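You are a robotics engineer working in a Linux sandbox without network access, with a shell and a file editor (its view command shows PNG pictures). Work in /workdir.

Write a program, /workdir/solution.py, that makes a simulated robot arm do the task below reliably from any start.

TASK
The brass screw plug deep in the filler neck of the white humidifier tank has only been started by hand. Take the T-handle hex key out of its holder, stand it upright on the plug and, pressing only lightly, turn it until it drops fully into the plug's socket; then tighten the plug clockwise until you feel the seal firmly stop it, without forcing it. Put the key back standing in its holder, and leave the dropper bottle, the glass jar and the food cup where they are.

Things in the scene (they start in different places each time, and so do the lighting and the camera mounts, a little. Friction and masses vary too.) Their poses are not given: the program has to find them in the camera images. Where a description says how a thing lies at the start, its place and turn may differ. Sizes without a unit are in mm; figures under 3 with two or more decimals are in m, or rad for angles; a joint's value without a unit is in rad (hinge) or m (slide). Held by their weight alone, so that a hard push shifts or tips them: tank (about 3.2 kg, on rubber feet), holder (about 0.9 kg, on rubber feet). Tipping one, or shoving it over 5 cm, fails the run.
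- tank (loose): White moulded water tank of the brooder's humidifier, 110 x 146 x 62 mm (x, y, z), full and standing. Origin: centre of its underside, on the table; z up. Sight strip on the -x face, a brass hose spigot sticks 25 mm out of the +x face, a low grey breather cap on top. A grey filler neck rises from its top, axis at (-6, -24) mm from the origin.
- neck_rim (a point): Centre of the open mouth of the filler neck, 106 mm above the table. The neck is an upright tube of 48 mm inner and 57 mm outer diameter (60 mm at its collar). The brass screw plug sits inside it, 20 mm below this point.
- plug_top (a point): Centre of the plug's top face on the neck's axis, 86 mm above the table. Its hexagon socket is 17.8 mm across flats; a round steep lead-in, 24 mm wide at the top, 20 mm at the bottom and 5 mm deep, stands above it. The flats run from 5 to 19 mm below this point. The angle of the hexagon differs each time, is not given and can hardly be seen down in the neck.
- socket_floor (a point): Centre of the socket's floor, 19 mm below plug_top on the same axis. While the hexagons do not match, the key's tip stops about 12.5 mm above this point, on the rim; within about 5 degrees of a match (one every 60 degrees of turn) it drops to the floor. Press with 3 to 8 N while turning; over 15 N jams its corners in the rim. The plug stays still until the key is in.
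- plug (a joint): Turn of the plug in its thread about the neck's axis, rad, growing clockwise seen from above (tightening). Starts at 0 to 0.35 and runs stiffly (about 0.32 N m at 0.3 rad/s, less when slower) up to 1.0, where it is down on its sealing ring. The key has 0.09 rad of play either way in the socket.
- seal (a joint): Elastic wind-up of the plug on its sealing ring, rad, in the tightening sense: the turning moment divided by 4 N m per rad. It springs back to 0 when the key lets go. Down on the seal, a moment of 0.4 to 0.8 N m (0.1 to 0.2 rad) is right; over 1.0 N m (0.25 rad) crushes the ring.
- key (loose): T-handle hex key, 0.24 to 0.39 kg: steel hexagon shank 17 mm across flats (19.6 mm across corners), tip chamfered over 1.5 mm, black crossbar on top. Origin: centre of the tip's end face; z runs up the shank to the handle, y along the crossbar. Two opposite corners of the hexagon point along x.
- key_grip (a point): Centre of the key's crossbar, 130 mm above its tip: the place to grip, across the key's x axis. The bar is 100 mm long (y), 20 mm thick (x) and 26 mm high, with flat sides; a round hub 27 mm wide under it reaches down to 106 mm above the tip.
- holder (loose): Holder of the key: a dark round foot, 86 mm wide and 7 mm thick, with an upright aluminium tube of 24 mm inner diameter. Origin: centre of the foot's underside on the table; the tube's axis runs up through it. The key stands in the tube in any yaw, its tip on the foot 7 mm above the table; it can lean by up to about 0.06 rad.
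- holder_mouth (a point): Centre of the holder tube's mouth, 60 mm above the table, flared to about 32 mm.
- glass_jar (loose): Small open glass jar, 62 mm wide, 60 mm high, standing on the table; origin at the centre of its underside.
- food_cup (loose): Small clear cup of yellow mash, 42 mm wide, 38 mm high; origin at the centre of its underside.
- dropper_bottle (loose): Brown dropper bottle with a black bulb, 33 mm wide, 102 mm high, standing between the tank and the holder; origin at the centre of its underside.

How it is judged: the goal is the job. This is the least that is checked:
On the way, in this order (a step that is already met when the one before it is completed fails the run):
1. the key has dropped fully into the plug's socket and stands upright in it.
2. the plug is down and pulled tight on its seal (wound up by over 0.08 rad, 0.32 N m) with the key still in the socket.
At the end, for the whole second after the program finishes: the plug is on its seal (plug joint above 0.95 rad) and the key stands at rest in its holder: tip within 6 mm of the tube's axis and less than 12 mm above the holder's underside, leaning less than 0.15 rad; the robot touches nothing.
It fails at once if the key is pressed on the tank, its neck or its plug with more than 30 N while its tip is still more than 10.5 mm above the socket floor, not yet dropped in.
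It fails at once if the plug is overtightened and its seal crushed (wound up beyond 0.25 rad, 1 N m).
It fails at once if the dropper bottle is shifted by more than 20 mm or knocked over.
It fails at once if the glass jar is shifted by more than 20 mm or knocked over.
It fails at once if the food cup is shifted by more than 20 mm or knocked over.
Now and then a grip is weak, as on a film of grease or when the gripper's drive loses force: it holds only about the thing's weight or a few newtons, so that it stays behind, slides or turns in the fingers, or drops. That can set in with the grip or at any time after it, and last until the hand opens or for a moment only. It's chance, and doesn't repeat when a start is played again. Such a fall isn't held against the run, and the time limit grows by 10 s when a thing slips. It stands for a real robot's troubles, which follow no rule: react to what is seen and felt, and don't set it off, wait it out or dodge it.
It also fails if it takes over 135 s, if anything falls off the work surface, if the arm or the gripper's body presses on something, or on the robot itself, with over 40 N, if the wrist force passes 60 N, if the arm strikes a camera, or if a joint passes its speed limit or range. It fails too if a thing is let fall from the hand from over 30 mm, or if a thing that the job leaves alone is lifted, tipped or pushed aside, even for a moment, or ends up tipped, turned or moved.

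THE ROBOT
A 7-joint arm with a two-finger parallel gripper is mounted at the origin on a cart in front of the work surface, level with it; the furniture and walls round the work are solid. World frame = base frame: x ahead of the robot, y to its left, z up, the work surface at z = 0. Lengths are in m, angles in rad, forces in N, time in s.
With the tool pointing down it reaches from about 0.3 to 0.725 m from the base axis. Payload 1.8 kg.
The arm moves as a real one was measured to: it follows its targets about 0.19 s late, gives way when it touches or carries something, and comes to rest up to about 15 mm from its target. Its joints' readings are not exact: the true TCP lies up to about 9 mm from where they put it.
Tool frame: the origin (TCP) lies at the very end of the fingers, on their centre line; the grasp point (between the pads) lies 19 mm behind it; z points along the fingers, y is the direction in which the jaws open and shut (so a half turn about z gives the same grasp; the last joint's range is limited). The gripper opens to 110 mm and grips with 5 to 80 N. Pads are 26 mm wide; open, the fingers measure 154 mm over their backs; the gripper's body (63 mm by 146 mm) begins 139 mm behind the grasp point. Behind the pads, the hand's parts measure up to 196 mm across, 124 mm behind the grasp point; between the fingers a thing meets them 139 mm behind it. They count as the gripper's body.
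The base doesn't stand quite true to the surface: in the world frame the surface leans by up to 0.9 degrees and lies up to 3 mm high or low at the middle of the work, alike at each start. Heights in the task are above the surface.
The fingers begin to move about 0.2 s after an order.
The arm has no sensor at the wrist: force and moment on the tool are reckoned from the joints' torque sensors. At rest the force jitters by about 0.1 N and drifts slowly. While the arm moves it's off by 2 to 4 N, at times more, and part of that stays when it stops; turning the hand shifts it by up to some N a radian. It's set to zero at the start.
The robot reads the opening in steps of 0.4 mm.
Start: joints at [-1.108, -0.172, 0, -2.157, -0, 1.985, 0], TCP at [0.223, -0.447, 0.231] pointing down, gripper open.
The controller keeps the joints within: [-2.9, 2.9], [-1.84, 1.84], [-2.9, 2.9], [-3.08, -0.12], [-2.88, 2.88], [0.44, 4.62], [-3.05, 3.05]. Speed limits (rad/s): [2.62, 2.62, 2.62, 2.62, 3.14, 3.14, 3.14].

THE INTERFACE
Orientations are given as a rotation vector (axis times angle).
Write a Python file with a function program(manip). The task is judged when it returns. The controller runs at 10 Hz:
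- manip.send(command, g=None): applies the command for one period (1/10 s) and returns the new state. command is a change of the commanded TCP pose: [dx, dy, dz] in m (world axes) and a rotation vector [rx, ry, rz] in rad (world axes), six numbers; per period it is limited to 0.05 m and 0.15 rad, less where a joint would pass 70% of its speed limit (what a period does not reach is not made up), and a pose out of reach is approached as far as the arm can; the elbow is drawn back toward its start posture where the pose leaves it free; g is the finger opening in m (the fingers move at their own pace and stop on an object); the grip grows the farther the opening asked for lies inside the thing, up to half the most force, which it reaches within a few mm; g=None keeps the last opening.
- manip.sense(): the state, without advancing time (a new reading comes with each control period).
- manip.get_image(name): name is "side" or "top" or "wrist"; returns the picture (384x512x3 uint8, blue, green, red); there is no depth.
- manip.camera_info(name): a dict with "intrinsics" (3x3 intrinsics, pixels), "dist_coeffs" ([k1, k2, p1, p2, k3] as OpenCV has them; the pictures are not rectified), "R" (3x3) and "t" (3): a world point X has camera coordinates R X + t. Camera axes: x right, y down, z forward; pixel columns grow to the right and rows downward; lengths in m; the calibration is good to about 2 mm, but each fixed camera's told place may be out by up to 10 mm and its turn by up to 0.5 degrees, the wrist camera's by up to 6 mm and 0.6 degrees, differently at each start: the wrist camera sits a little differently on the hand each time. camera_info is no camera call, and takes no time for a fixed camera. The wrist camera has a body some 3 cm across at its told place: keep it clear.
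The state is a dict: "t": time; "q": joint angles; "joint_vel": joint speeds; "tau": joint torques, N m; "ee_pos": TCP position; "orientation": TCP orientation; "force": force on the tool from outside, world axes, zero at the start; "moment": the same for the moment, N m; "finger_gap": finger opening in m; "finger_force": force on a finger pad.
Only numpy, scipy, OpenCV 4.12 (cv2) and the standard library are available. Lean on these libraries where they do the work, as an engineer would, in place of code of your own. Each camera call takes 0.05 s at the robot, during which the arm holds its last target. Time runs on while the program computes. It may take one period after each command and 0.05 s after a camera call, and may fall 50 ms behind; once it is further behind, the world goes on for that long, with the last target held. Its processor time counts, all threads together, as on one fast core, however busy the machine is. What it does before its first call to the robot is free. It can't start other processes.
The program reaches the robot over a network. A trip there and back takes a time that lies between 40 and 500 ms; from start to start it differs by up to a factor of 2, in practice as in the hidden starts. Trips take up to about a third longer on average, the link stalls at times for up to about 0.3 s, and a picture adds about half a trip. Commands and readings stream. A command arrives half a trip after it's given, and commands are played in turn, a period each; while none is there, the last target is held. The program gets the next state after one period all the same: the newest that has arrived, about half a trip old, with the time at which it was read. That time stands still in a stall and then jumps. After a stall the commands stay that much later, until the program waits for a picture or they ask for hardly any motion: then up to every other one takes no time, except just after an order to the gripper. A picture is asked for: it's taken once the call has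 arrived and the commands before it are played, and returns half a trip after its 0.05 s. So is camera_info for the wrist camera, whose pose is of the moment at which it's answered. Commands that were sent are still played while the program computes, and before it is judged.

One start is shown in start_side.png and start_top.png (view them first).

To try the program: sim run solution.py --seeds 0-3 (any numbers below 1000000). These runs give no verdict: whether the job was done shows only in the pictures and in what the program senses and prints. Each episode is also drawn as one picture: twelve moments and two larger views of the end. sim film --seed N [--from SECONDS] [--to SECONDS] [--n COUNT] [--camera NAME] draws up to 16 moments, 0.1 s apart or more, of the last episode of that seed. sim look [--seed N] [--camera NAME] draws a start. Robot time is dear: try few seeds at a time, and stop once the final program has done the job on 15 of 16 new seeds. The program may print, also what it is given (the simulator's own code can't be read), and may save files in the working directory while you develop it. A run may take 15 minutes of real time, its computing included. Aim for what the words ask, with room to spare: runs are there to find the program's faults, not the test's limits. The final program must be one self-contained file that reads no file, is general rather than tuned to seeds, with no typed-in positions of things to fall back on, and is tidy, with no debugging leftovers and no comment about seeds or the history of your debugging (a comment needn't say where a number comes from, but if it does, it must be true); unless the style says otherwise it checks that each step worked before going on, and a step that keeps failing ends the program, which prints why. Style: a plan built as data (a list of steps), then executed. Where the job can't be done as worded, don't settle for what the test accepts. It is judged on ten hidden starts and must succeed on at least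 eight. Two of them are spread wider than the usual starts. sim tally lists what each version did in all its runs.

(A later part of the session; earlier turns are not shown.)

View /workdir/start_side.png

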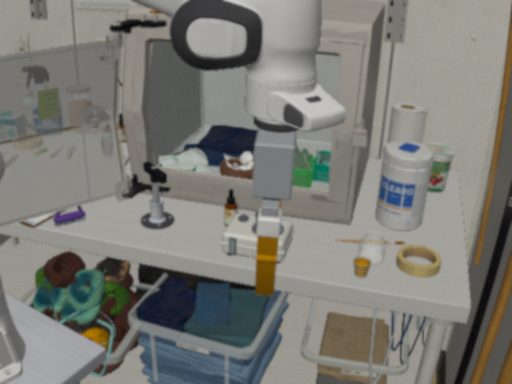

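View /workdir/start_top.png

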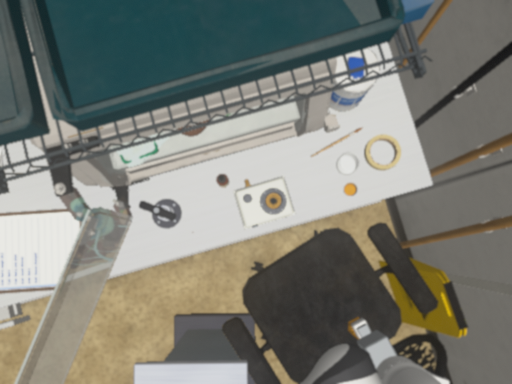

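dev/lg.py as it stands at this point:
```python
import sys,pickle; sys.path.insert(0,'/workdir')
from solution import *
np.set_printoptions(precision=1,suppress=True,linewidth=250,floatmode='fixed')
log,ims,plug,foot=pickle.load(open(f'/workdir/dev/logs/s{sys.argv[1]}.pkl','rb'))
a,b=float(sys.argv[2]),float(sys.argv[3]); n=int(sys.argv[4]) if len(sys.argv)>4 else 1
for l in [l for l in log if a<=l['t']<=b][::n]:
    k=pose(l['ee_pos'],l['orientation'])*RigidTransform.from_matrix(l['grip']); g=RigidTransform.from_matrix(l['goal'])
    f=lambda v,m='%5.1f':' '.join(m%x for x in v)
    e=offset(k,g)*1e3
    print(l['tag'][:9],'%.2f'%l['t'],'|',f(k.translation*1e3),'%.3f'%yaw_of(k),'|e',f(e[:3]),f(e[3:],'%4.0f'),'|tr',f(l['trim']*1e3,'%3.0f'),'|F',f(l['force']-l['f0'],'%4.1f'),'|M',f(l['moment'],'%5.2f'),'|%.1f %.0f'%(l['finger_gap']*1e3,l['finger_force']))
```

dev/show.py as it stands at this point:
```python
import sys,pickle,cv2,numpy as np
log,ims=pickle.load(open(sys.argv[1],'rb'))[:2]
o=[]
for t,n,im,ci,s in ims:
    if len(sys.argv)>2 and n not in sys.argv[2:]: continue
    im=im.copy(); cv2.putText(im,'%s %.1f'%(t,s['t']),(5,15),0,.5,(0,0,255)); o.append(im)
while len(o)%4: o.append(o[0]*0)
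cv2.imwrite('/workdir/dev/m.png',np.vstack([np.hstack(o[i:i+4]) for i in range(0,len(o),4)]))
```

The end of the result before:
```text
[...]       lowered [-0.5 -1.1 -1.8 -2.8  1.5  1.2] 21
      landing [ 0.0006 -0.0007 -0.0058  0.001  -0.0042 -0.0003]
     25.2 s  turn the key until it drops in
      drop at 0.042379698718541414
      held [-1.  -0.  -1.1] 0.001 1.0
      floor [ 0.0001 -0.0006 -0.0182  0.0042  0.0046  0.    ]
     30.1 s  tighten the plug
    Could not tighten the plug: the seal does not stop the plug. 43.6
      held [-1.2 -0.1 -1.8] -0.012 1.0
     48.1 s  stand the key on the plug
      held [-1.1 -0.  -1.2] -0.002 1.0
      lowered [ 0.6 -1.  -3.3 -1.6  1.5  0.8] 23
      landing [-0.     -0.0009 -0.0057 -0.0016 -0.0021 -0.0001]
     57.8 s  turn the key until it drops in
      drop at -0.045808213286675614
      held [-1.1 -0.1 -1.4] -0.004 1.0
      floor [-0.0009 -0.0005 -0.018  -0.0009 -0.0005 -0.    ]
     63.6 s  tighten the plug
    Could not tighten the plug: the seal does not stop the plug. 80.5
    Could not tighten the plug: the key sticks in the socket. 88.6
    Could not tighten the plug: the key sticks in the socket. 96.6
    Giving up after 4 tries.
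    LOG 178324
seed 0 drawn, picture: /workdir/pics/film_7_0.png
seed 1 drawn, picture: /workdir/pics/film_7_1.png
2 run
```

```bash
cd /workdir; python3 dev/lg.py 0 12.5 19 3; python3 dev/lg.py 0 42 63 4;  python3 dev/lg.py 1 26 46 4; python3 dev/lg.py 1 62 84 5; python3 dev/show.py dev/logs/s0.pkl wrist
```

View /workdir/dev/m.png

```text
grip the  12.53 | 678.5 -253.2  11.8 -1.004 |e  -1.6  -3.3   6.7   -9    4   -1 |tr   9   5   0  18 -24  -1 |F  0.6  0.5 -0.5 |M  0.14  0.13  0.05 |50.0 0
grip the  12.84 | 679.0 -252.1   8.3 -1.006 |e  -1.0  -2.2   4.2   -6    2   -2 |tr  10   6   0  20 -24  -1 |F  0.9  0.5 -0.2 |M  0.16  0.05  0.06 |50.0 0
grip the  13.12 | 679.5 -251.0   6.3 -1.006 |e  -0.5  -1.1   2.2   -3    1   -3 |tr  10   6   0  20 -25  -0 |F  1.1  0.1  0.0 |M  0.10  0.03  0.02 |50.0 0
grip the  13.43 | 679.9 -250.1   5.2 -1.007 |e  -0.1  -0.2   1.1   -1    0   -3 |tr  10   6   0  20 -25  -0 |F  0.2 -0.1  0.1 |M  0.04  0.14  0.03 |50.0 0
grip the  13.73 | 680.1 -249.9   5.0 -1.007 |e   0.0   0.0   0.9   -0    0   -3 |tr  10   6   0  20 -25  -0 |F  0.6 -0.2  0.2 |M  0.04  0.13  0.02 |20.5 40
lift the  14.03 | 680.2 -249.8   7.4 -1.007 |e   0.0   0.2  -2.0   -1   -1   -3 |tr  -2   1   6   1   4   0 |F  0.4 -0.1  0.0 |M  0.03  0.15  0.03 |20.5 40
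lift the  14.33 | 680.2 -249.8   7.4 -1.007 |e  -0.2   0.5 -14.5   -3   -2   -3 |tr  -2   1   6   1   4   0 |F  0.4 -0.2 -0.0 |M  0.02  0.16  0.03 |20.5 40
lift the  14.62 | 680.3 -249.8   7.5 -1.007 |e  -0.4   0.9 -27.0   -5   -4   -3 |tr  -2   1   6   1   4   0 |F  0.3 -0.3 -1.4 |M  0.01  0.19  0.03 |20.5 40
lift the  14.92 | 679.4 -249.4  12.0 -1.007 |e  -1.3   1.4 -25.4   -4   -1   -3 |tr  -2   1   6   1   4   0 |F  0.8 -0.6 -4.0 |M -0.04  0.13 -0.00 |20.5 40
recover 15.94 | 680.4 -248.7  27.4 -1.007 |e   0.6   0.8   0.7   -3    1   -3 |tr  -2   0   6   2   3   2 |F  0.1 -0.5 -3.6 |M -0.06  0.22  0.00 |17.3 40
recover 16.24 | 680.5 -248.7  27.5 -1.007 |e   0.6   0.7   9.7   -3    1   -3 |tr  -2  -0   6   4   3   3 |F -0.0 -0.6 -3.5 |M -0.06  0.23  0.00 |17.3 40
recover 16.54 | 679.7 -249.0  26.9 -1.007 |e  -0.2   0.5  18.1   -3    2   -4 |tr  -2  -0   6   5   3   3 |F  0.5 -0.4 -3.3 |M -0.01  0.11  0.01 |17.3 40
recover 16.85 | 674.1 -248.1  19.3 -1.009 |e  -5.8   1.4  17.8    1   14   -5 |tr  -0  -0   6   4  -2   5 |F  0.8  0.2 -3.0 |M  0.04 -0.13  0.03 |17.3 40
recover 17.16 | 672.7 -247.7  11.6 -1.009 |e  -7.2   1.8  13.7    3   19   -5 |tr   3  -1   6   3 -10   7 |F  1.1 -0.2 -2.1 |M  0.04 -0.29  0.01 |17.3 40
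recover 17.43 | 673.7 -248.2   6.2 -1.009 |e  -6.1   1.2  11.0    2   16   -6 |tr   4  -2   6   2 -14   9 |F  0.3 -1.0  0.1 |M -0.06  0.16 -0.01 |17.3 40
recover 17.74 | 676.6 -249.9   6.0 -1.009 |e  -3.3  -0.5  12.5   -0   10   -5 |tr   6  -2   6   3 -18  11 |F -1.5 -0.6  1.2 |M -0.01  0.64  0.02 |17.3 40
recover 18.06 | 679.4 -252.0   5.7 -1.007 |e  -0.5  -2.6  13.4   -3    3   -4 |tr   6  -1   6   4 -18  12 |F -0.7 -0.2  2.9 |M  0.04  0.58  0.05 |17.3 41
recover 18.33 | 681.0 -253.0   5.6 -1.006 |e   1.1  -3.6  13.5   -4   -1   -2 |tr   5   1   6   5 -17  12 |F -0.8 -0.8  3.6 |M -0.11  0.66  0.02 |17.3 41
recover 18.64 | 681.8 -253.5   5.4 -1.004 |e   1.9  -4.0  13.1   -5   -3   -1 |tr   4   2   6   7 -16  12 |F -1.1 -1.0  5.0 |M -0.16  0.69  0.02 |17.3 41
recover 18.96 | 681.8 -253.5   5.4 -1.004 |e   1.9  -4.1  13.1   -5   -3   -0 |tr   4   2   6   7 -16  12 |F -0.9 -1.0  5.1 |M -0.14  0.68  0.02 |17.3 41
turn the  42.08 | 550.3  -3.8  71.7 0.008 |e   1.3  -0.4   6.2    2    8   31 |tr   5   6   6  12   7   8 |F  1.9  1.6 -1.0 |M -0.61  0.46  0.25 |17.3 43
turn the  42.46 | 549.4  -3.8  69.6 -0.002 |e   0.4  -0.4   9.2    2   11   21 |tr   5   6   6  12   7   8 |F  2.6  1.0 -0.8 |M -0.64  0.20  0.22 |17.3 43
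turn the  42.87 | 549.9  -3.8  68.9 -0.002 |e   0.8  -0.4  12.5    2   11   21 |tr   5   6   6  12   7   8 |F  2.4  1.2  2.2 |M -0.60  0.41  0.22 |17.3 43
turn the  43.25 | 550.6  -3.8  68.8 -0.002 |e   1.6  -0.4  14.7    2   10   21 |tr   5   6   6  12   7   8 |F  1.6  1.1  4.4 |M -0.57  0.66  0.22 |17.3 43
tighten t 44.39 | 551.5  -3.8  68.7 -0.002 |e   2.5  -0.4  15.1    3    8   71 |tr   5   6   6  12   7   8 |F  1.0  1.2  6.3 |M -0.56  0.96  0.26 |17.3 43
tighten t 44.78 | 551.5  -3.8  68.7 -0.007 |e   2.5  -0.4  14.5    3    8  166 |tr   5   6   6  12   7   8 |F  0.8  1.4  6.3 |M -0.53  0.96  0.27 |17.3 43
tighten t 45.20 | 551.6  -3.7  68.7 -0.097 |e   2.5  -0.3  14.1    3    8  177 |tr   5   6   6  12   7   8 |F  1.4  0.6  5.7 |M -0.66  0.87  0.24 |17.3 43
tighten t 45.60 | 551.5  -4.1  68.7 -0.193 |e   2.5  -0.7  13.7    3    8  180 |tr   5   6   6  12   7   8 |F  1.1  1.2  6.0 |M -0.64  1.00  0.28 |17.3 43
tighten t 45.98 | 551.5  -4.1  68.7 -0.282 |e   2.5  -0.7  13.2    2    8  191 |tr   5   6   6  12   7   8 |F  1.2  2.3  6.1 |M -0.46  0.97  0.40 |17.3 44
tighten t 46.38 | 551.5  -4.1  68.7 -0.380 |e   2.4  -0.7  12.6    2    8  193 |tr   5   6   6  12   7   8 |F  1.3  1.8  6.7 |M -0.52  0.93  0.46 |17.3 44
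tighten t 46.77 | 551.4  -4.3  68.7 -0.472 |e   2.3  -0.9  12.1    2    8  201 |tr   5   6   6  12   7   8 |F  2.2  1.7  6.6 |M -0.54  0.77  0.42 |17.3 44
tighten t 47.19 | 551.3  -4.4  68.7 -0.577 |e   2.2  -0.9  11.5    2    8  140 |tr   5   6   6  12   7   8 |F  2.7  3.5  6.8 |M -0.26  0.71  0.45 |17.3 44
tighten t 47.59 | 551.2  -4.5  68.7 -0.655 |e   2.2  -1.0  10.9    1    8  106 |tr   5   6   6  12   7   8 |F  3.0  2.8  6.8 |M -0.34  0.62  0.38 |17.3 44
tighten t 48.00 | 551.1  -4.6  68.7 -0.703 |e   2.1  -1.2  10.2    1    8  102 |tr   5   6   6  12   7   8 |F  3.6  2.6  6.8 |M -0.38  0.48  0.33 |17.3 44
tighten t 48.39 | 551.1  -4.7  68.7 -0.746 |e   2.0  -1.2   9.6    1    8  103 |tr   5   6   6  12   7   8 |F  3.4  2.4  6.7 |M -0.44  0.54  0.33 |17.3 44
tighten t 48.80 | 551.0  -4.7  68.7 -0.791 |e   2.0  -1.3   9.0    1    8  102 |tr   5   6   6  12   7   8 |F  4.0  2.9  6.6 |M -0.35  0.42  0.32 |17.3 44
tighten t 49.20 | 551.0  -4.8  68.8 -0.835 |e   2.0  -1.4   8.5    1    8  102 |tr   5   6   6  12   7   8 |F  3.5  3.1  6.8 |M -0.29  0.48  0.35 |17.3 44
tighten t 49.59 | 550.9  -4.8  68.7 -0.878 |e   1.9  -1.4   7.9    1    9  103 |tr   5   6   6  12   7   8 |F  4.4  3.1  5.8 |M -0.35  0.38  0.32 |17.3 44
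tighten t 50.00 | 550.9  -4.9  68.8 -0.923 |e   1.8  -1.5   7.5    1    9  102 |tr   5   6   6  12   7   8 |F  4.7  2.2  5.9 |M -0.48  0.29  0.29 |17.3 44
tighten t 50.39 | 550.9  -4.9  68.8 -0.967 |e   1.8  -1.5   7.2    1    9  103 |tr   5   6   6  12   7   8 |F  5.2  2.7  5.3 |M -0.41  0.23  0.29 |17.3 44
tighten t 50.73 | 550.8  -5.0  68.8 -1.004 |e   1.8  -1.6   7.0    1    9  109 |tr   5   6   6  12   7   8 |F  5.1  2.5  4.9 |M -0.47  0.23  0.27 |17.3 44
tighten t 51.18 | 550.7  -5.0  68.8 -1.053 |e   1.7  -1.6   6.8    1    9  104 |tr   5   6   6  12   7   8 |F  4.6  2.2  4.6 |M -0.54  0.33  0.25 |17.3 44
tighten t 51.58 | 550.6  -5.0  68.8 -1.095 |e   1.6  -1.6   6.7    1    9  106 |tr   5   6   6  12   7   8 |F  5.5  2.9  4.6 |M -0.40  0.17  0.29 |17.3 44
tighten t 51.98 | 550.6  -5.0  68.8 -1.139 |e   1.6  -1.6   6.6    1    9  106 |tr   5   6   6  12   7   8 |F  5.3  2.1  4.0 |M -0.54  0.22  0.26 |17.3 44
tighten t 52.38 | 550.5  -5.1  68.9 -1.182 |e   1.5  -1.7   6.7    1    9  107 |tr   5   6   6  12   7   8 |F  5.6  1.4  2.9 |M -0.66  0.24  0.22 |17.3 44
tighten t 52.77 | 550.4  -5.1  68.8 -1.226 |e   1.4  -1.7   6.9    1    9  107 |tr   5   6   6  12   7   8 |F  6.3  1.5  2.8 |M -0.66  0.08  0.22 |17.3 44
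tighten t 53.17 | 550.4  -5.1  68.8 -1.270 |e   1.3  -1.7   7.1    1    9  107 |tr   5   6   6  12   7   8 |F  6.6  1.8  4.0 |M -0.60  0.01  0.24 |17.3 44
tighten t 53.58 | 550.3  -5.1  68.8 -1.315 |e   1.2  -1.7   7.1    1    9  106 |tr   5   6   6  12   7   8 |F  6.5  2.1  4.1 |M -0.56 -0.03  0.25 |17.3 44
tighten t 54.00 | 550.2  -5.0  68.8 -1.359 |e   1.2  -1.5   7.1    1    9  106 |tr   5   6   6  12   7   8 |F  6.5  1.5  4.0 |M -0.69  0.03  0.29 |17.3 44
tighten t 54.38 | 550.1  -4.8  68.8 -1.397 |e   1.0  -1.4   7.0    1    9  112 |tr   5   6   6  12   7   8 |F  6.6  2.0  4.8 |M -0.58 -0.06  0.37 |17.3 44
tighten t 54.78 | 550.0  -4.6  68.9 -1.440 |e   1.0  -1.2   6.8    1    9  113 |tr   5   6   6  12   7   8 |F  6.9  2.3  4.9 |M -0.53 -0.14  0.45 |17.7 44
tighten t 55.20 | 549.9  -4.6  68.8 -1.483 |e   0.9  -1.1   6.7    1    9  114 |tr   5   6   6  12   7   8 |F  6.8  2.4  4.0 |M -0.52 -0.11  0.50 |17.7 44
tighten t 55.59 | 549.9  -4.5  68.9 -1.525 |e   0.8  -1.1   6.7    1    9  115 |tr   5   6   6  12   7   8 |F  7.5  2.4  3.8 |M -0.49 -0.25  0.56 |17.7 44
tighten t 56.00 | 549.8  -4.5  68.9 -1.568 |e   0.7  -1.1   6.7    1   10  113 |tr   5   6   6  12   7   8 |F  7.5  1.5  3.9 |M -0.65 -0.26  0.55 |17.7 44
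tighten t 56.38 | 549.7  -4.5  68.9 -1.608 |e   0.7  -1.1   6.9    1   10  115 |tr   5   6   6  12   7   8 |F  7.9  1.2  3.0 |M -0.74 -0.33  0.53 |17.7 44
tighten t 56.79 | 549.6  -4.5  68.9 -1.651 |e   0.6  -1.1   6.9    0   10   10 |tr   5   6   6  12   7   8 |F  7.8  1.5  4.0 |M -0.71 -0.36  0.52 |17.7 44
tighten t 57.19 | 549.6  -4.5  68.9 -1.684 |e   0.5  -1.0   6.9   -1   10 -137 |tr   5   6   6  12   7   8 |F  7.6  1.1  4.5 |M -0.79 -0.36  0.46 |17.7 44
tighten t 57.59 | 549.7  -4.1  68.9 -1.601 |e   0.7  -0.7   6.9   -0   10  -54 |tr   5   6   6  12   7   8 |F  7.5  0.7  4.0 |M -0.93 -0.22  0.23 |17.3 44
tighten t 57.95 | 549.8  -4.1  68.9 -1.550 |e   0.8  -0.7   6.9    0   10   -2 |tr   5   6   6  12   7   8 |F  7.4  0.9  4.2 |M -0.92 -0.14  0.10 |17.3 43
recover 58.38 | 549.8  -4.2  68.9 -1.547 |e   0.8  -0.7   0.9    0   10    0 |tr  -2   0   6   0   4   0 |F  7.2  1.2  4.1 |M -0.90 -0.11  0.10 |17.3 43
recover 58.79 | 549.8  -4.6  68.9 -1.548 |e   0.8  -1.1  -5.1    0   10   -0 |tr  -2   0   6   0   4   0 |F  7.5  1.9  4.2 |M -0.57 -0.19  0.12 |17.3 43
recover 59.15 | 549.9  -4.8  69.0 -1.548 |e   0.9  -1.4  -8.9    0    9   -1 |tr  -2   0   6   0   4   0 |F  7.4  2.7  0.8 |M -0.46 -0.23  0.13 |17.3 43
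recover 59.58 | 550.0  -4.8  69.2 -1.548 |e   0.9  -1.4 -12.8    0    9   -1 |tr  -2   0   6   0   4   0 |F  7.7  2.7 -1.1 |M -0.45 -0.26  0.12 |17.3 43
recover 59.95 | 549.7  -4.8  69.2 -1.548 |e   0.6  -1.4 -16.7    0   10   -1 |tr  -2   0   6   0   4   0 |F  8.1  2.8 -3.2 |M -0.46 -0.52  0.13 |17.3 43
recover 60.40 | 549.3  -4.8  69.4 -1.548 |e   0.3  -1.4 -20.6    0   10   -1 |tr  -2   0   6   0   4   0 |F  8.7  2.7 -5.4 |M -0.46 -0.76  0.13 |17.3 43
recover 60.79 | 548.9  -4.8  69.5 -1.548 |e  -0.1  -1.4 -24.4    0   11   -1 |tr  -2   0   6   0   4   0 |F  9.8  2.5 -8.2 |M -0.55 -1.09  0.11 |17.3 43
recover 61.20 | 548.4  -4.8  69.7 -1.548 |e  -0.6  -1.4 -28.3   -0   12  -32 |tr  -2   0   6   0   4   0 |F 10.5  2.3 -10.9 |M -0.58 -1.42  0.09 |17.3 43
recover 61.58 | 547.9  -4.8  69.8 -1.544 |e  -1.1  -1.4 -32.1    0   14   34 |tr  -2   0   6   0   4   0 |F 10.8  2.7 -13.7 |M -0.51 -1.63  0.08 |17.3 43
recover 61.99 | 547.5  -4.8  70.0 -1.533 |e  -1.6  -1.4 -34.0    0   15   -5 |tr  -2   0   6   0   4   0 |F 11.9  2.9 -16.8 |M -0.45 -1.91  0.07 |17.3 43
recover 62.38 | 546.8  -4.8  70.1 -1.557 |e  -2.2  -1.3 -33.8    0   16   -9 |tr  -2   0   6   0   4   0 |F 11.8  2.5 -18.6 |M -0.54 -2.12  0.12 |17.3 43
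recover 62.78 | 546.8  -4.8  70.2 -1.532 |e  -2.3  -1.4 -33.8    0   16   35 |tr  -2   0   6   0   4   0 |F 11.4  2.3 -18.6 |M -0.58 -2.04  0.02 |17.3 43
turn the  26.07 | 615.6 -247.4  80.3 -0.977 |e   0.5  -0.7   9.4    1   -4  108 |tr  11   4   6  11 -25   8 |F -0.5 -0.7  4.3 |M -0.14  0.36  0.15 |17.7 50
turn the  26.48 | 615.6 -247.4  80.2 -1.032 |e   0.5  -0.7  10.0    1   -4  108 |tr  11   4   6  11 -23   8 |F -0.8 -0.7  3.7 |M -0.07  0.34  0.11 |17.7 50
turn the  26.88 | 615.6 -247.5  80.2 -1.088 |e   0.5  -0.7  10.9    1   -4  108 |tr  11   4   6  10 -21   8 |F -1.0 -1.2  4.5 |M -0.10  0.29  0.09 |17.7 50
turn the  27.23 | 615.5 -247.4  80.1 -1.138 |e   0.4  -0.7  11.2    1   -4  114 |tr  11   4   6  10 -19   8 |F -1.2 -1.9  4.3 |M -0.09  0.45  0.08 |17.7 50
turn the  27.68 | 615.2 -247.3  79.4 -1.202 |e   0.1  -0.6  11.1    2   -3  107 |tr  11   4   6   9 -18   8 |F -1.5 -2.5  0.4 |M -0.52  0.22  0.02 |17.7 49
turn the  28.07 | 614.8 -247.2  68.4 -1.257 |e  -0.3  -0.5   3.6    5    5   65 |tr  11   4   6   9 -18   8 |F -0.2 -1.2  0.4 |M -0.24 -0.02  0.05 |17.7 49
turn the  28.48 | 614.8 -247.2  68.4 -1.299 |e  -0.3  -0.4   7.4    5    5   24 |tr  11   4   6   9 -18   8 |F -0.5 -1.8  0.5 |M -0.31  0.17  0.10 |17.7 49
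turn the  28.87 | 614.7 -247.1  68.3 -1.302 |e  -0.4  -0.4  11.2    5    6   20 |tr  11   4   6   9 -18   8 |F -0.5 -1.9  1.6 |M -0.27  0.15  0.08 |17.7 49
turn the  29.27 | 614.9 -247.2  68.1 -1.302 |e  -0.2  -0.5  13.7    5    5   20 |tr  11   4   6   9 -18   8 |F -1.1 -1.4  4.4 |M -0.18  0.43  0.10 |17.7 49
tighten t 30.35 | 615.2 -247.3  68.0 -1.303 |e   0.1  -0.6  14.0    4    4   70 |tr  11   4   6   9 -18   8 |F -1.8 -1.4  7.1 |M -0.10  0.73  0.10 |17.7 49
tighten t 30.75 | 615.2 -247.4  68.0 -1.318 |e   0.2  -0.6  13.3    5    4  154 |tr  11   4   6   9 -18   8 |F -2.2 -0.9  7.0 |M -0.13  0.76  0.10 |17.7 49
tighten t 31.14 | 615.2 -247.4  68.0 -1.401 |e   0.1  -0.6  12.6    5    4  172 |tr  11   4   6   9 -18   8 |F -3.3 -1.6  7.1 |M -0.20  0.92  0.11 |17.7 49
tighten t 31.52 | 615.2 -247.4  68.0 -1.488 |e   0.1  -0.6  11.9    5    4  185 |tr  11   4   6   9 -18   8 |F -3.9 -2.2  7.5 |M -0.14  0.89  0.19 |17.7 49
tighten t 31.95 | 615.2 -247.3  68.0 -1.589 |e   0.1  -0.5  11.0    5    4  183 |tr  11   4   6   9 -18   8 |F -4.8 -1.2  7.5 |M -0.18  0.86  0.16 |17.7 49
tighten t 32.34 | 615.2 -247.3  68.0 -1.686 |e   0.1  -0.6  10.3    4    5  187 |tr  11   4   6   9 -18   8 |F -4.9 -1.6  7.7 |M -0.23  0.81  0.14 |17.7 49
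tighten t 32.73 | 615.1 -247.3  68.0 -1.781 |e  -0.0  -0.6   9.4    3    5  191 |tr  11   4   6   9 -18   8 |F -5.6 -2.1  8.3 |M -0.28  0.76  0.11 |17.7 49
tighten t 33.15 | 615.0 -247.5  68.0 -1.885 |e  -0.1  -0.7   8.5    2    6  132 |tr  11   4   6   9 -18   8 |F -5.5 -2.0  7.5 |M -0.19  0.64  0.13 |17.7 49
tighten t 33.54 | 614.9 -247.5  68.0 -1.957 |e  -0.1  -0.8   7.7    1    6  103 |tr  11   4   6   9 -18   8 |F -5.9 -1.7  7.6 |M -0.22  0.63  0.07 |17.7 49
tighten t 33.94 | 614.9 -247.5  68.0 -2.003 |e  -0.2  -0.7   7.0    1    6  101 |tr  11   4   6   9 -18   8 |F -5.9 -1.8  6.9 |M -0.24  0.60  0.06 |17.7 49
tighten t 34.35 | 615.0 -247.5  68.0 -2.049 |e  -0.1  -0.8   6.4    1    6  100 |tr  11   4   6   9 -18   8 |F -5.2 -2.6  6.9 |M -0.30  0.60  0.12 |17.7 49
tighten t 34.73 | 614.9 -247.5  68.0 -2.090 |e  -0.2  -0.8   5.7    1    6  102 |tr  11   4   6   9 -18   8 |F -5.8 -2.3  6.7 |M -0.31  0.60  0.09 |17.7 49
tighten t 35.15 | 615.0 -247.5  68.1 -2.137 |e  -0.1  -0.7   5.3    1    6   99 |tr  11   4   6   9 -18   8 |F -5.5 -1.9  6.8 |M -0.35  0.61  0.08 |17.7 49
tighten t 35.55 | 615.0 -247.5  68.1 -2.181 |e  -0.1  -0.7   4.7    1    6   99 |tr  11   4   6   9 -18   8 |F -6.3 -2.0  6.2 |M -0.37  0.60  0.05 |17.7 49
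tighten t 35.95 | 615.0 -247.5  68.1 -2.225 |e  -0.1  -0.7   4.2    1    6   99 |tr  11   4   6   9 -18   8 |F -6.3 -1.8  6.3 |M -0.40  0.64  0.06 |17.7 49
tighten t 36.33 | 615.0 -247.5  68.2 -2.267 |e  -0.1  -0.8   3.8    1    6  102 |tr  11   4   6   9 -18   8 |F -6.7 -1.6  5.7 |M -0.33  0.58  0.09 |17.7 49
tighten t 36.74 | 615.0 -247.5  68.2 -2.309 |e  -0.1  -0.7   3.5    1    6  104 |tr  11   4   6   9 -18   8 |F -5.8 -1.7  5.1 |M -0.24  0.45  0.21 |17.7 49
tighten t 37.14 | 615.0 -247.5  68.2 -2.351 |e  -0.1  -0.7   3.3    1    6  106 |tr  11   4   6   9 -18   8 |F -5.6 -1.6  5.0 |M -0.21  0.40  0.28 |17.7 49
tighten t 37.52 | 615.0 -247.4  68.2 -2.391 |e  -0.1  -0.7   3.1    1    6  109 |tr  11   4   6   9 -18   8 |F -5.3 -1.3  4.2 |M -0.19  0.33  0.33 |17.7 49
tighten t 37.92 | 615.0 -247.4  68.2 -2.434 |e  -0.1  -0.7   3.1    2    6  110 |tr  11   4   6   9 -18   8 |F -5.5 -0.6  3.9 |M -0.19  0.30  0.28 |17.7 49
tighten t 38.35 | 615.0 -247.4  68.2 -2.481 |e  -0.1  -0.7   3.2    1    6  108 |tr  11   4   6   9 -18   8 |F -4.5 -1.2  3.6 |M -0.20  0.23  0.36 |17.7 49
tighten t 38.74 | 615.0 -247.5  68.2 -2.525 |e  -0.1  -0.7   3.3    1    6  107 |tr  11   4   6   9 -18   8 |F -4.8 -0.9  4.0 |M -0.25  0.26  0.29 |17.7 49
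tighten t 39.14 | 615.0 -247.4  68.2 -2.572 |e  -0.1  -0.7   3.2    2    6  105 |tr  11   4   6   9 -18   8 |F -5.0 -0.4  4.5 |M -0.28  0.28  0.18 |17.7 49
tighten t 39.53 | 615.0 -247.4  68.2 -2.621 |e  -0.1  -0.7   3.2    2    6   99 |tr  11   4   6   9 -18   8 |F -5.4 -0.5  4.4 |M -0.34  0.29 -0.06 |17.7 49
tighten t 39.85 | 615.0 -247.4  68.2 -2.662 |e  -0.1  -0.7   3.2    2    6  103 |tr  11   4   6   9 -18   8 |F -5.9 -0.3  3.5 |M -0.38  0.23 -0.16 |17.7 49
tighten t 40.35 | 615.0 -247.4  68.2 -2.721 |e  -0.1  -0.6   3.2    2    6   87 |tr  11   4   6   9 -18   8 |F -6.7 -0.3  3.7 |M -0.38  0.23 -0.25 |17.7 49
tighten t 40.74 | 615.0 -247.4  68.3 -2.766 |e  -0.1  -0.7   3.3    2    6   87 |tr  11   4   6   9 -18   8 |F -6.1 -0.1  3.9 |M -0.42  0.22 -0.27 |17.7 49
tighten t 41.13 | 615.0 -247.4  68.3 -2.809 |e  -0.1  -0.6   3.3    2    6   87 |tr  11   4   6   9 -18   8 |F -5.5 -0.0  3.8 |M -0.47  0.20 -0.25 |17.7 49
tighten t 41.54 | 615.0 -247.4  68.3 -2.853 |e  -0.1  -0.6   3.3    2    6   87 |tr  11   4   6   9 -18   8 |F -6.3  0.4  4.3 |M -0.51  0.24 -0.26 |17.7 49
tighten t 41.93 | 615.0 -247.3  68.3 -2.895 |e  -0.1  -0.6   3.2    2    6   89 |tr  11   4   6   9 -18   8 |F -6.2 -0.1  4.2 |M -0.57  0.21 -0.18 |17.7 49
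tighten t 42.35 | 615.0 -247.3  68.3 -2.940 |e  -0.1  -0.6   3.2    2    6   88 |tr  11   4   6   9 -18   8 |F -6.2  0.0  4.3 |M -0.52  0.20 -0.15 |17.7 49
tighten t 42.73 | 615.0 -247.3  68.3 -2.982 |e  -0.1  -0.6   3.2    1    6  -44 |tr  11   4   6   9 -18   8 |F -6.6  0.6  3.2 |M -0.38  0.08 -0.13 |17.7 49
tighten t 43.13 | 615.1 -247.1  68.3 -2.984 |e  -0.0  -0.3   3.2    1    6  -46 |tr  11   4   6   9 -18   8 |F -7.2 -0.6  3.1 |M -0.68  0.17 -0.11 |17.7 49
tighten t 43.54 | 615.1 -247.1  68.3 -2.945 |e   0.0  -0.3   3.2    2    6   -7 |tr  11   4   6   9 -18   8 |F -6.6 -0.5  2.6 |M -0.78  0.15 -0.14 |17.7 49
recover 43.92 | 615.1 -247.0  68.3 -2.944 |e   0.0  -0.2  -2.8    2    6   -6 |tr  -1   1   6   1   4   0 |F -6.4 -0.8  2.9 |M -0.81  0.17 -0.13 |17.7 49
recover 44.35 | 615.0 -247.3  68.3 -2.945 |e  -0.1  -0.6  -8.8    2    6   -7 |tr  -1   1   6   1   4   0 |F -6.4  0.3  1.9 |M -0.37  0.06 -0.15 |17.7 49
recover 44.74 | 615.2 -247.4  68.6 -2.945 |e   0.1  -0.7 -12.5    2    6   -7 |tr  -1   1   6   1   4   0 |F -6.1  0.2 -1.5 |M -0.45  0.04 -0.14 |17.7 49
recover 45.14 | 615.1 -247.4  69.9 -2.945 |e   0.0  -0.7 -15.2    2    6   -7 |tr  -1   1   6   1   4   0 |F -6.0 -0.2 -2.3 |M -0.52 -0.03 -0.11 |17.7 49
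recover 45.54 | 615.2 -247.4  73.6 -2.945 |e   0.1  -0.7 -13.5    3    7   -7 |tr  -1   1   6   1   4   0 |F -5.5  0.1 -2.4 |M -0.51 -0.02 -0.14 |17.7 49
turn the  62.00 | 613.8 -247.1  71.0 -0.988 |e  -1.3  -0.4   7.4   -1    0   24 |tr   6   3   6   5 -19   8 |F -0.7 -2.6  1.1 |M -0.16 -0.43  0.02 |17.7 49
turn the  62.49 | 613.9 -247.2  68.3 -0.989 |e  -1.2  -0.5   8.5   -1    0   23 |tr   6   3   6   5 -19   8 |F -0.7 -2.1  3.3 |M -0.05 -0.18  0.08 |17.7 49
tighten t 63.67 | 614.2 -247.3  68.1 -0.990 |e  -0.9  -0.6   9.8   -1   -0   34 |tr   6   3   6   5 -19   8 |F -1.1 -2.1  6.3 |M  0.09  0.19  0.09 |17.7 49
tighten t 64.16 | 614.3 -247.3  68.2 -0.995 |e  -0.8  -0.6   9.2   -1   -1   84 |tr   6   3   6   5 -19   8 |F -1.1 -2.0  6.5 |M  0.09  0.16  0.11 |17.7 49
tighten t 64.66 | 614.4 -247.4  68.2 -1.041 |e  -0.7  -0.7   8.5   -1   -1   93 |tr   6   3   6   5 -19   8 |F -1.3 -2.1  7.1 |M  0.09  0.13  0.09 |17.7 49
tighten t 65.17 | 614.4 -247.4  68.2 -1.094 |e  -0.7  -0.7   7.6   -1   -1   95 |tr   6   3   6   5 -19   8 |F -1.0 -1.6  6.6 |M  0.15  0.09  0.19 |17.7 49
tighten t 65.67 | 614.4 -247.3  68.2 -1.146 |e  -0.7  -0.6   6.9   -1   -1   98 |tr   6   3   6   5 -19   8 |F -1.7 -1.3  6.7 |M  0.08  0.12  0.22 |17.7 49
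tighten t 66.17 | 614.4 -247.2  68.1 -1.197 |e  -0.7  -0.5   6.1   -1   -1  101 |tr   6   3   6   5 -19   8 |F -2.0 -2.6  6.5 |M  0.01  0.13  0.27 |17.7 49
tighten t 66.66 | 614.4 -247.2  68.1 -1.247 |e  -0.7  -0.4   5.5   -1   -1  106 |tr   6   3   6   5 -19   8 |F -2.4 -2.4  6.3 |M -0.01  0.11  0.31 |17.7 49
tighten t 67.13 | 614.5 -247.2  68.2 -1.297 |e  -0.6  -0.4   5.0   -1   -1  112 |tr   6   3   6   5 -19   8 |F -2.9 -2.9  6.3 |M -0.05  0.09  0.32 |17.7 49
tighten t 67.67 | 614.4 -247.2  68.2 -1.353 |e  -0.7  -0.4   4.4   -2   -0  110 |tr   6   3   6   5 -19   8 |F -2.7 -3.4  6.0 |M -0.06  0.02  0.36 |17.7 49
tighten t 68.14 | 614.4 -247.2  68.2 -1.404 |e  -0.7  -0.4   3.9   -2   -0  109 |tr   6   3   6   5 -19   8 |F -1.9 -2.6  5.8 |M -0.05 -0.04  0.45 |17.7 49
tighten t 68.67 | 614.4 -247.2  68.2 -1.459 |e  -0.7  -0.4   3.4   -2   -0   97 |tr   6   3   6   5 -19   8 |F -1.8 -2.9  5.8 |M -0.05 -0.06  0.43 |17.7 49
tighten t 69.17 | 614.4 -247.2  68.2 -1.506 |e  -0.7  -0.5   2.9   -2   -0  102 |tr   6   3   6   5 -19   8 |F -2.6 -4.0  6.5 |M -0.16 -0.07  0.29 |17.7 49
tighten t 69.66 | 614.4 -247.2  68.2 -1.559 |e  -0.7  -0.4   2.2   -2   -0  104 |tr   6   3   6   5 -19   8 |F -3.0 -4.0  6.1 |M -0.16 -0.10  0.12 |17.7 49
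tighten t 70.16 | 614.4 -247.2  68.2 -1.622 |e  -0.7  -0.4   1.8   -2   -1   95 |tr   6   3   6   5 -19   8 |F -2.6 -3.9  5.2 |M -0.12 -0.17 -0.06 |17.7 49
tighten t 70.67 | 614.4 -247.2  68.3 -1.683 |e  -0.7  -0.5   1.6   -1   -1   89 |tr   6   3   6   5 -19   8 |F -2.8 -3.6  4.3 |M -0.10 -0.24 -0.16 |17.7 49
tighten t 71.17 | 614.4 -247.2  68.2 -1.739 |e  -0.7  -0.5   1.5   -1   -1   88 |tr   6   3   6   5 -19   8 |F -2.4 -3.6  3.9 |M -0.10 -0.32 -0.16 |17.7 49
tighten t 71.65 | 614.4 -247.2  68.2 -1.791 |e  -0.7  -0.5   1.6   -1   -1   91 |tr   6   3   6   5 -19   8 |F -1.8 -3.5  3.1 |M -0.07 -0.36 -0.10 |17.7 49
tighten t 72.15 | 614.4 -247.2  68.3 -1.845 |e  -0.7  -0.5   1.8   -1   -1   93 |tr   6   3   6   5 -19   8 |F -2.1 -3.4  4.1 |M -0.16 -0.32 -0.10 |17.7 49
tighten t 72.67 | 614.4 -247.2  68.3 -1.901 |e  -0.7  -0.5   1.7   -1   -1   91 |tr   6   3   6   5 -19   8 |F -2.7 -3.4  5.0 |M -0.18 -0.19 -0.09 |17.7 49
tighten t 73.17 | 614.4 -247.2  68.3 -1.955 |e  -0.7  -0.5   1.4   -1   -1   92 |tr   6   3   6   5 -19   8 |F -3.6 -3.4  5.7 |M -0.17 -0.03 -0.12 |17.7 49
tighten t 73.67 | 614.4 -247.1  68.3 -2.011 |e  -0.7  -0.4   1.1   -1   -1   91 |tr   6   3   6   5 -19   8 |F -3.6 -2.9  4.4 |M -0.09 -0.12 -0.15 |17.7 49
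tighten t 74.15 | 614.4 -247.3  68.3 -2.063 |e  -0.7  -0.5   1.0   -1   -1   95 |tr   6   3   6   5 -19   8 |F -2.9 -2.8  3.6 |M -0.19 -0.40 -0.14 |17.7 49
tighten t 74.67 | 614.4 -247.3  68.3 -2.119 |e  -0.6  -0.5   1.2   -1   -1   94 |tr   6   3   6   5 -19   8 |F -3.5 -3.5  3.1 |M -0.22 -0.41 -0.09 |17.7 49
tighten t 75.17 | 614.4 -247.3  68.3 -2.170 |e  -0.7  -0.5   1.3   -1   -1   98 |tr   6   3   6   5 -19   8 |F -3.4 -3.0  3.6 |M -0.26 -0.41 -0.02 |17.7 49
tighten t 75.67 | 614.5 -247.3  68.3 -2.222 |e  -0.6  -0.5   1.5   -1   -1  100 |tr   6   3   6   5 -19   8 |F -3.6 -2.8  4.1 |M -0.32 -0.36  0.05 |17.7 49
tighten t 76.17 | 614.4 -247.3  68.3 -2.274 |e  -0.7  -0.5   1.5   -1   -1  104 |tr   6   3   6   5 -19   8 |F -4.2 -3.0  3.6 |M -0.31 -0.39  0.13 |17.7 49
tighten t 76.67 | 614.4 -247.3  68.3 -2.326 |e  -0.6  -0.5   1.7   -1   -1  107 |tr   6   3   6   5 -19   8 |F -3.3 -3.5  3.2 |M -0.32 -0.41  0.26 |17.7 49
tighten t 77.17 | 614.4 -247.2  68.3 -2.378 |e  -0.7  -0.5   1.9   -1   -1  109 |tr   6   3   6   5 -19   8 |F -4.1 -3.5  3.3 |M -0.33 -0.34  0.31 |17.7 49
tighten t 77.67 | 614.4 -247.3  68.3 -2.432 |e  -0.7  -0.5   2.1   -1   -1  111 |tr   6   3   6   5 -19   8 |F -4.7 -3.6  4.0 |M -0.37 -0.29  0.35 |17.7 49
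tighten t 78.16 | 614.4 -247.3  68.3 -2.485 |e  -0.7  -0.5   2.3   -1   -1  113 |tr   6   3   6   5 -19   8 |F -5.0 -3.6  2.6 |M -0.33 -0.36  0.37 |17.7 49
tighten t 78.67 | 614.3 -247.3  68.3 -2.542 |e  -0.8  -0.6   2.6   -1   -1  110 |tr   6   3   6   5 -19   8 |F -4.7 -3.2  3.2 |M -0.33 -0.36  0.32 |17.7 49
tighten t 79.17 | 614.3 -247.4  68.3 -2.603 |e  -0.8  -0.6   2.9   -1   -1  104 |tr   6   3   6   5 -19   8 |F -4.2 -2.4  2.9 |M -0.27 -0.42  0.07 |17.7 49
tighten t 79.67 | 614.3 -247.4  68.3 -2.667 |e  -0.8  -0.6   2.9   -1   -1  -44 |tr   6   3   6   5 -19   8 |F -4.7 -2.1  3.3 |M -0.24 -0.31 -0.15 |17.7 49
tighten t 80.17 | 614.3 -247.4  68.3 -2.651 |e  -0.8  -0.6   2.9   -1   -1  -28 |tr   6   3   6   5 -19   8 |F -5.0 -1.7  3.2 |M -0.29 -0.22 -0.34 |17.7 49
recover 80.66 | 614.3 -247.4  68.3 -2.634 |e  -0.8  -0.6   0.9   -1   -1  -10 |tr  -1   1   6   1   4   0 |F -4.9 -1.8  3.0 |M -0.27 -0.20 -0.37 |17.7 49
recover 81.16 | 614.3 -247.4  68.3 -2.634 |e  -0.8  -0.7  -8.1   -1   -1  -10 |tr  -1   1   6   1   4   0 |F -5.0 -2.0  3.1 |M -0.27 -0.21 -0.37 |17.7 49
recover 81.67 | 614.2 -247.4  68.6 -2.634 |e  -0.9  -0.6 -12.8   -1   -0  -10 |tr  -1   1   6   1   4   0 |F -4.5 -2.0 -2.3 |M -0.48 -0.48 -0.38 |17.7 49
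recover 82.17 | 613.9 -247.2  68.8 -2.634 |e  -1.2  -0.5 -17.6   -0    1  -10 |tr  -1   1   6   1   4   0 |F -4.0 -2.5 -5.1 |M -0.64 -0.70 -0.38 |17.7 49
recover 82.67 | 613.6 -247.1  68.9 -2.633 |e  -1.5  -0.3 -22.4    1    4  -10 |tr  -1   1   6   1   4   0 |F -3.9 -2.9 -7.8 |M -0.77 -0.86 -0.38 |17.7 49
recover 83.17 | 613.2 -247.0  69.1 -2.633 |e  -1.9  -0.2 -27.3    2    7   40 |tr  -1   1   6   1   4   0 |F -3.3 -2.8 -10.2 |M -0.88 -1.01 -0.36 |17.7 48
recover 83.61 | 613.0 -246.8  69.2 -2.655 |e  -2.1  -0.1 -32.1    3   10  -43 |tr  -1   1   6   1   4   0 |F -3.5 -2.5 -13.2 |M -0.96 -1.18 -0.32 |17.7 48
```

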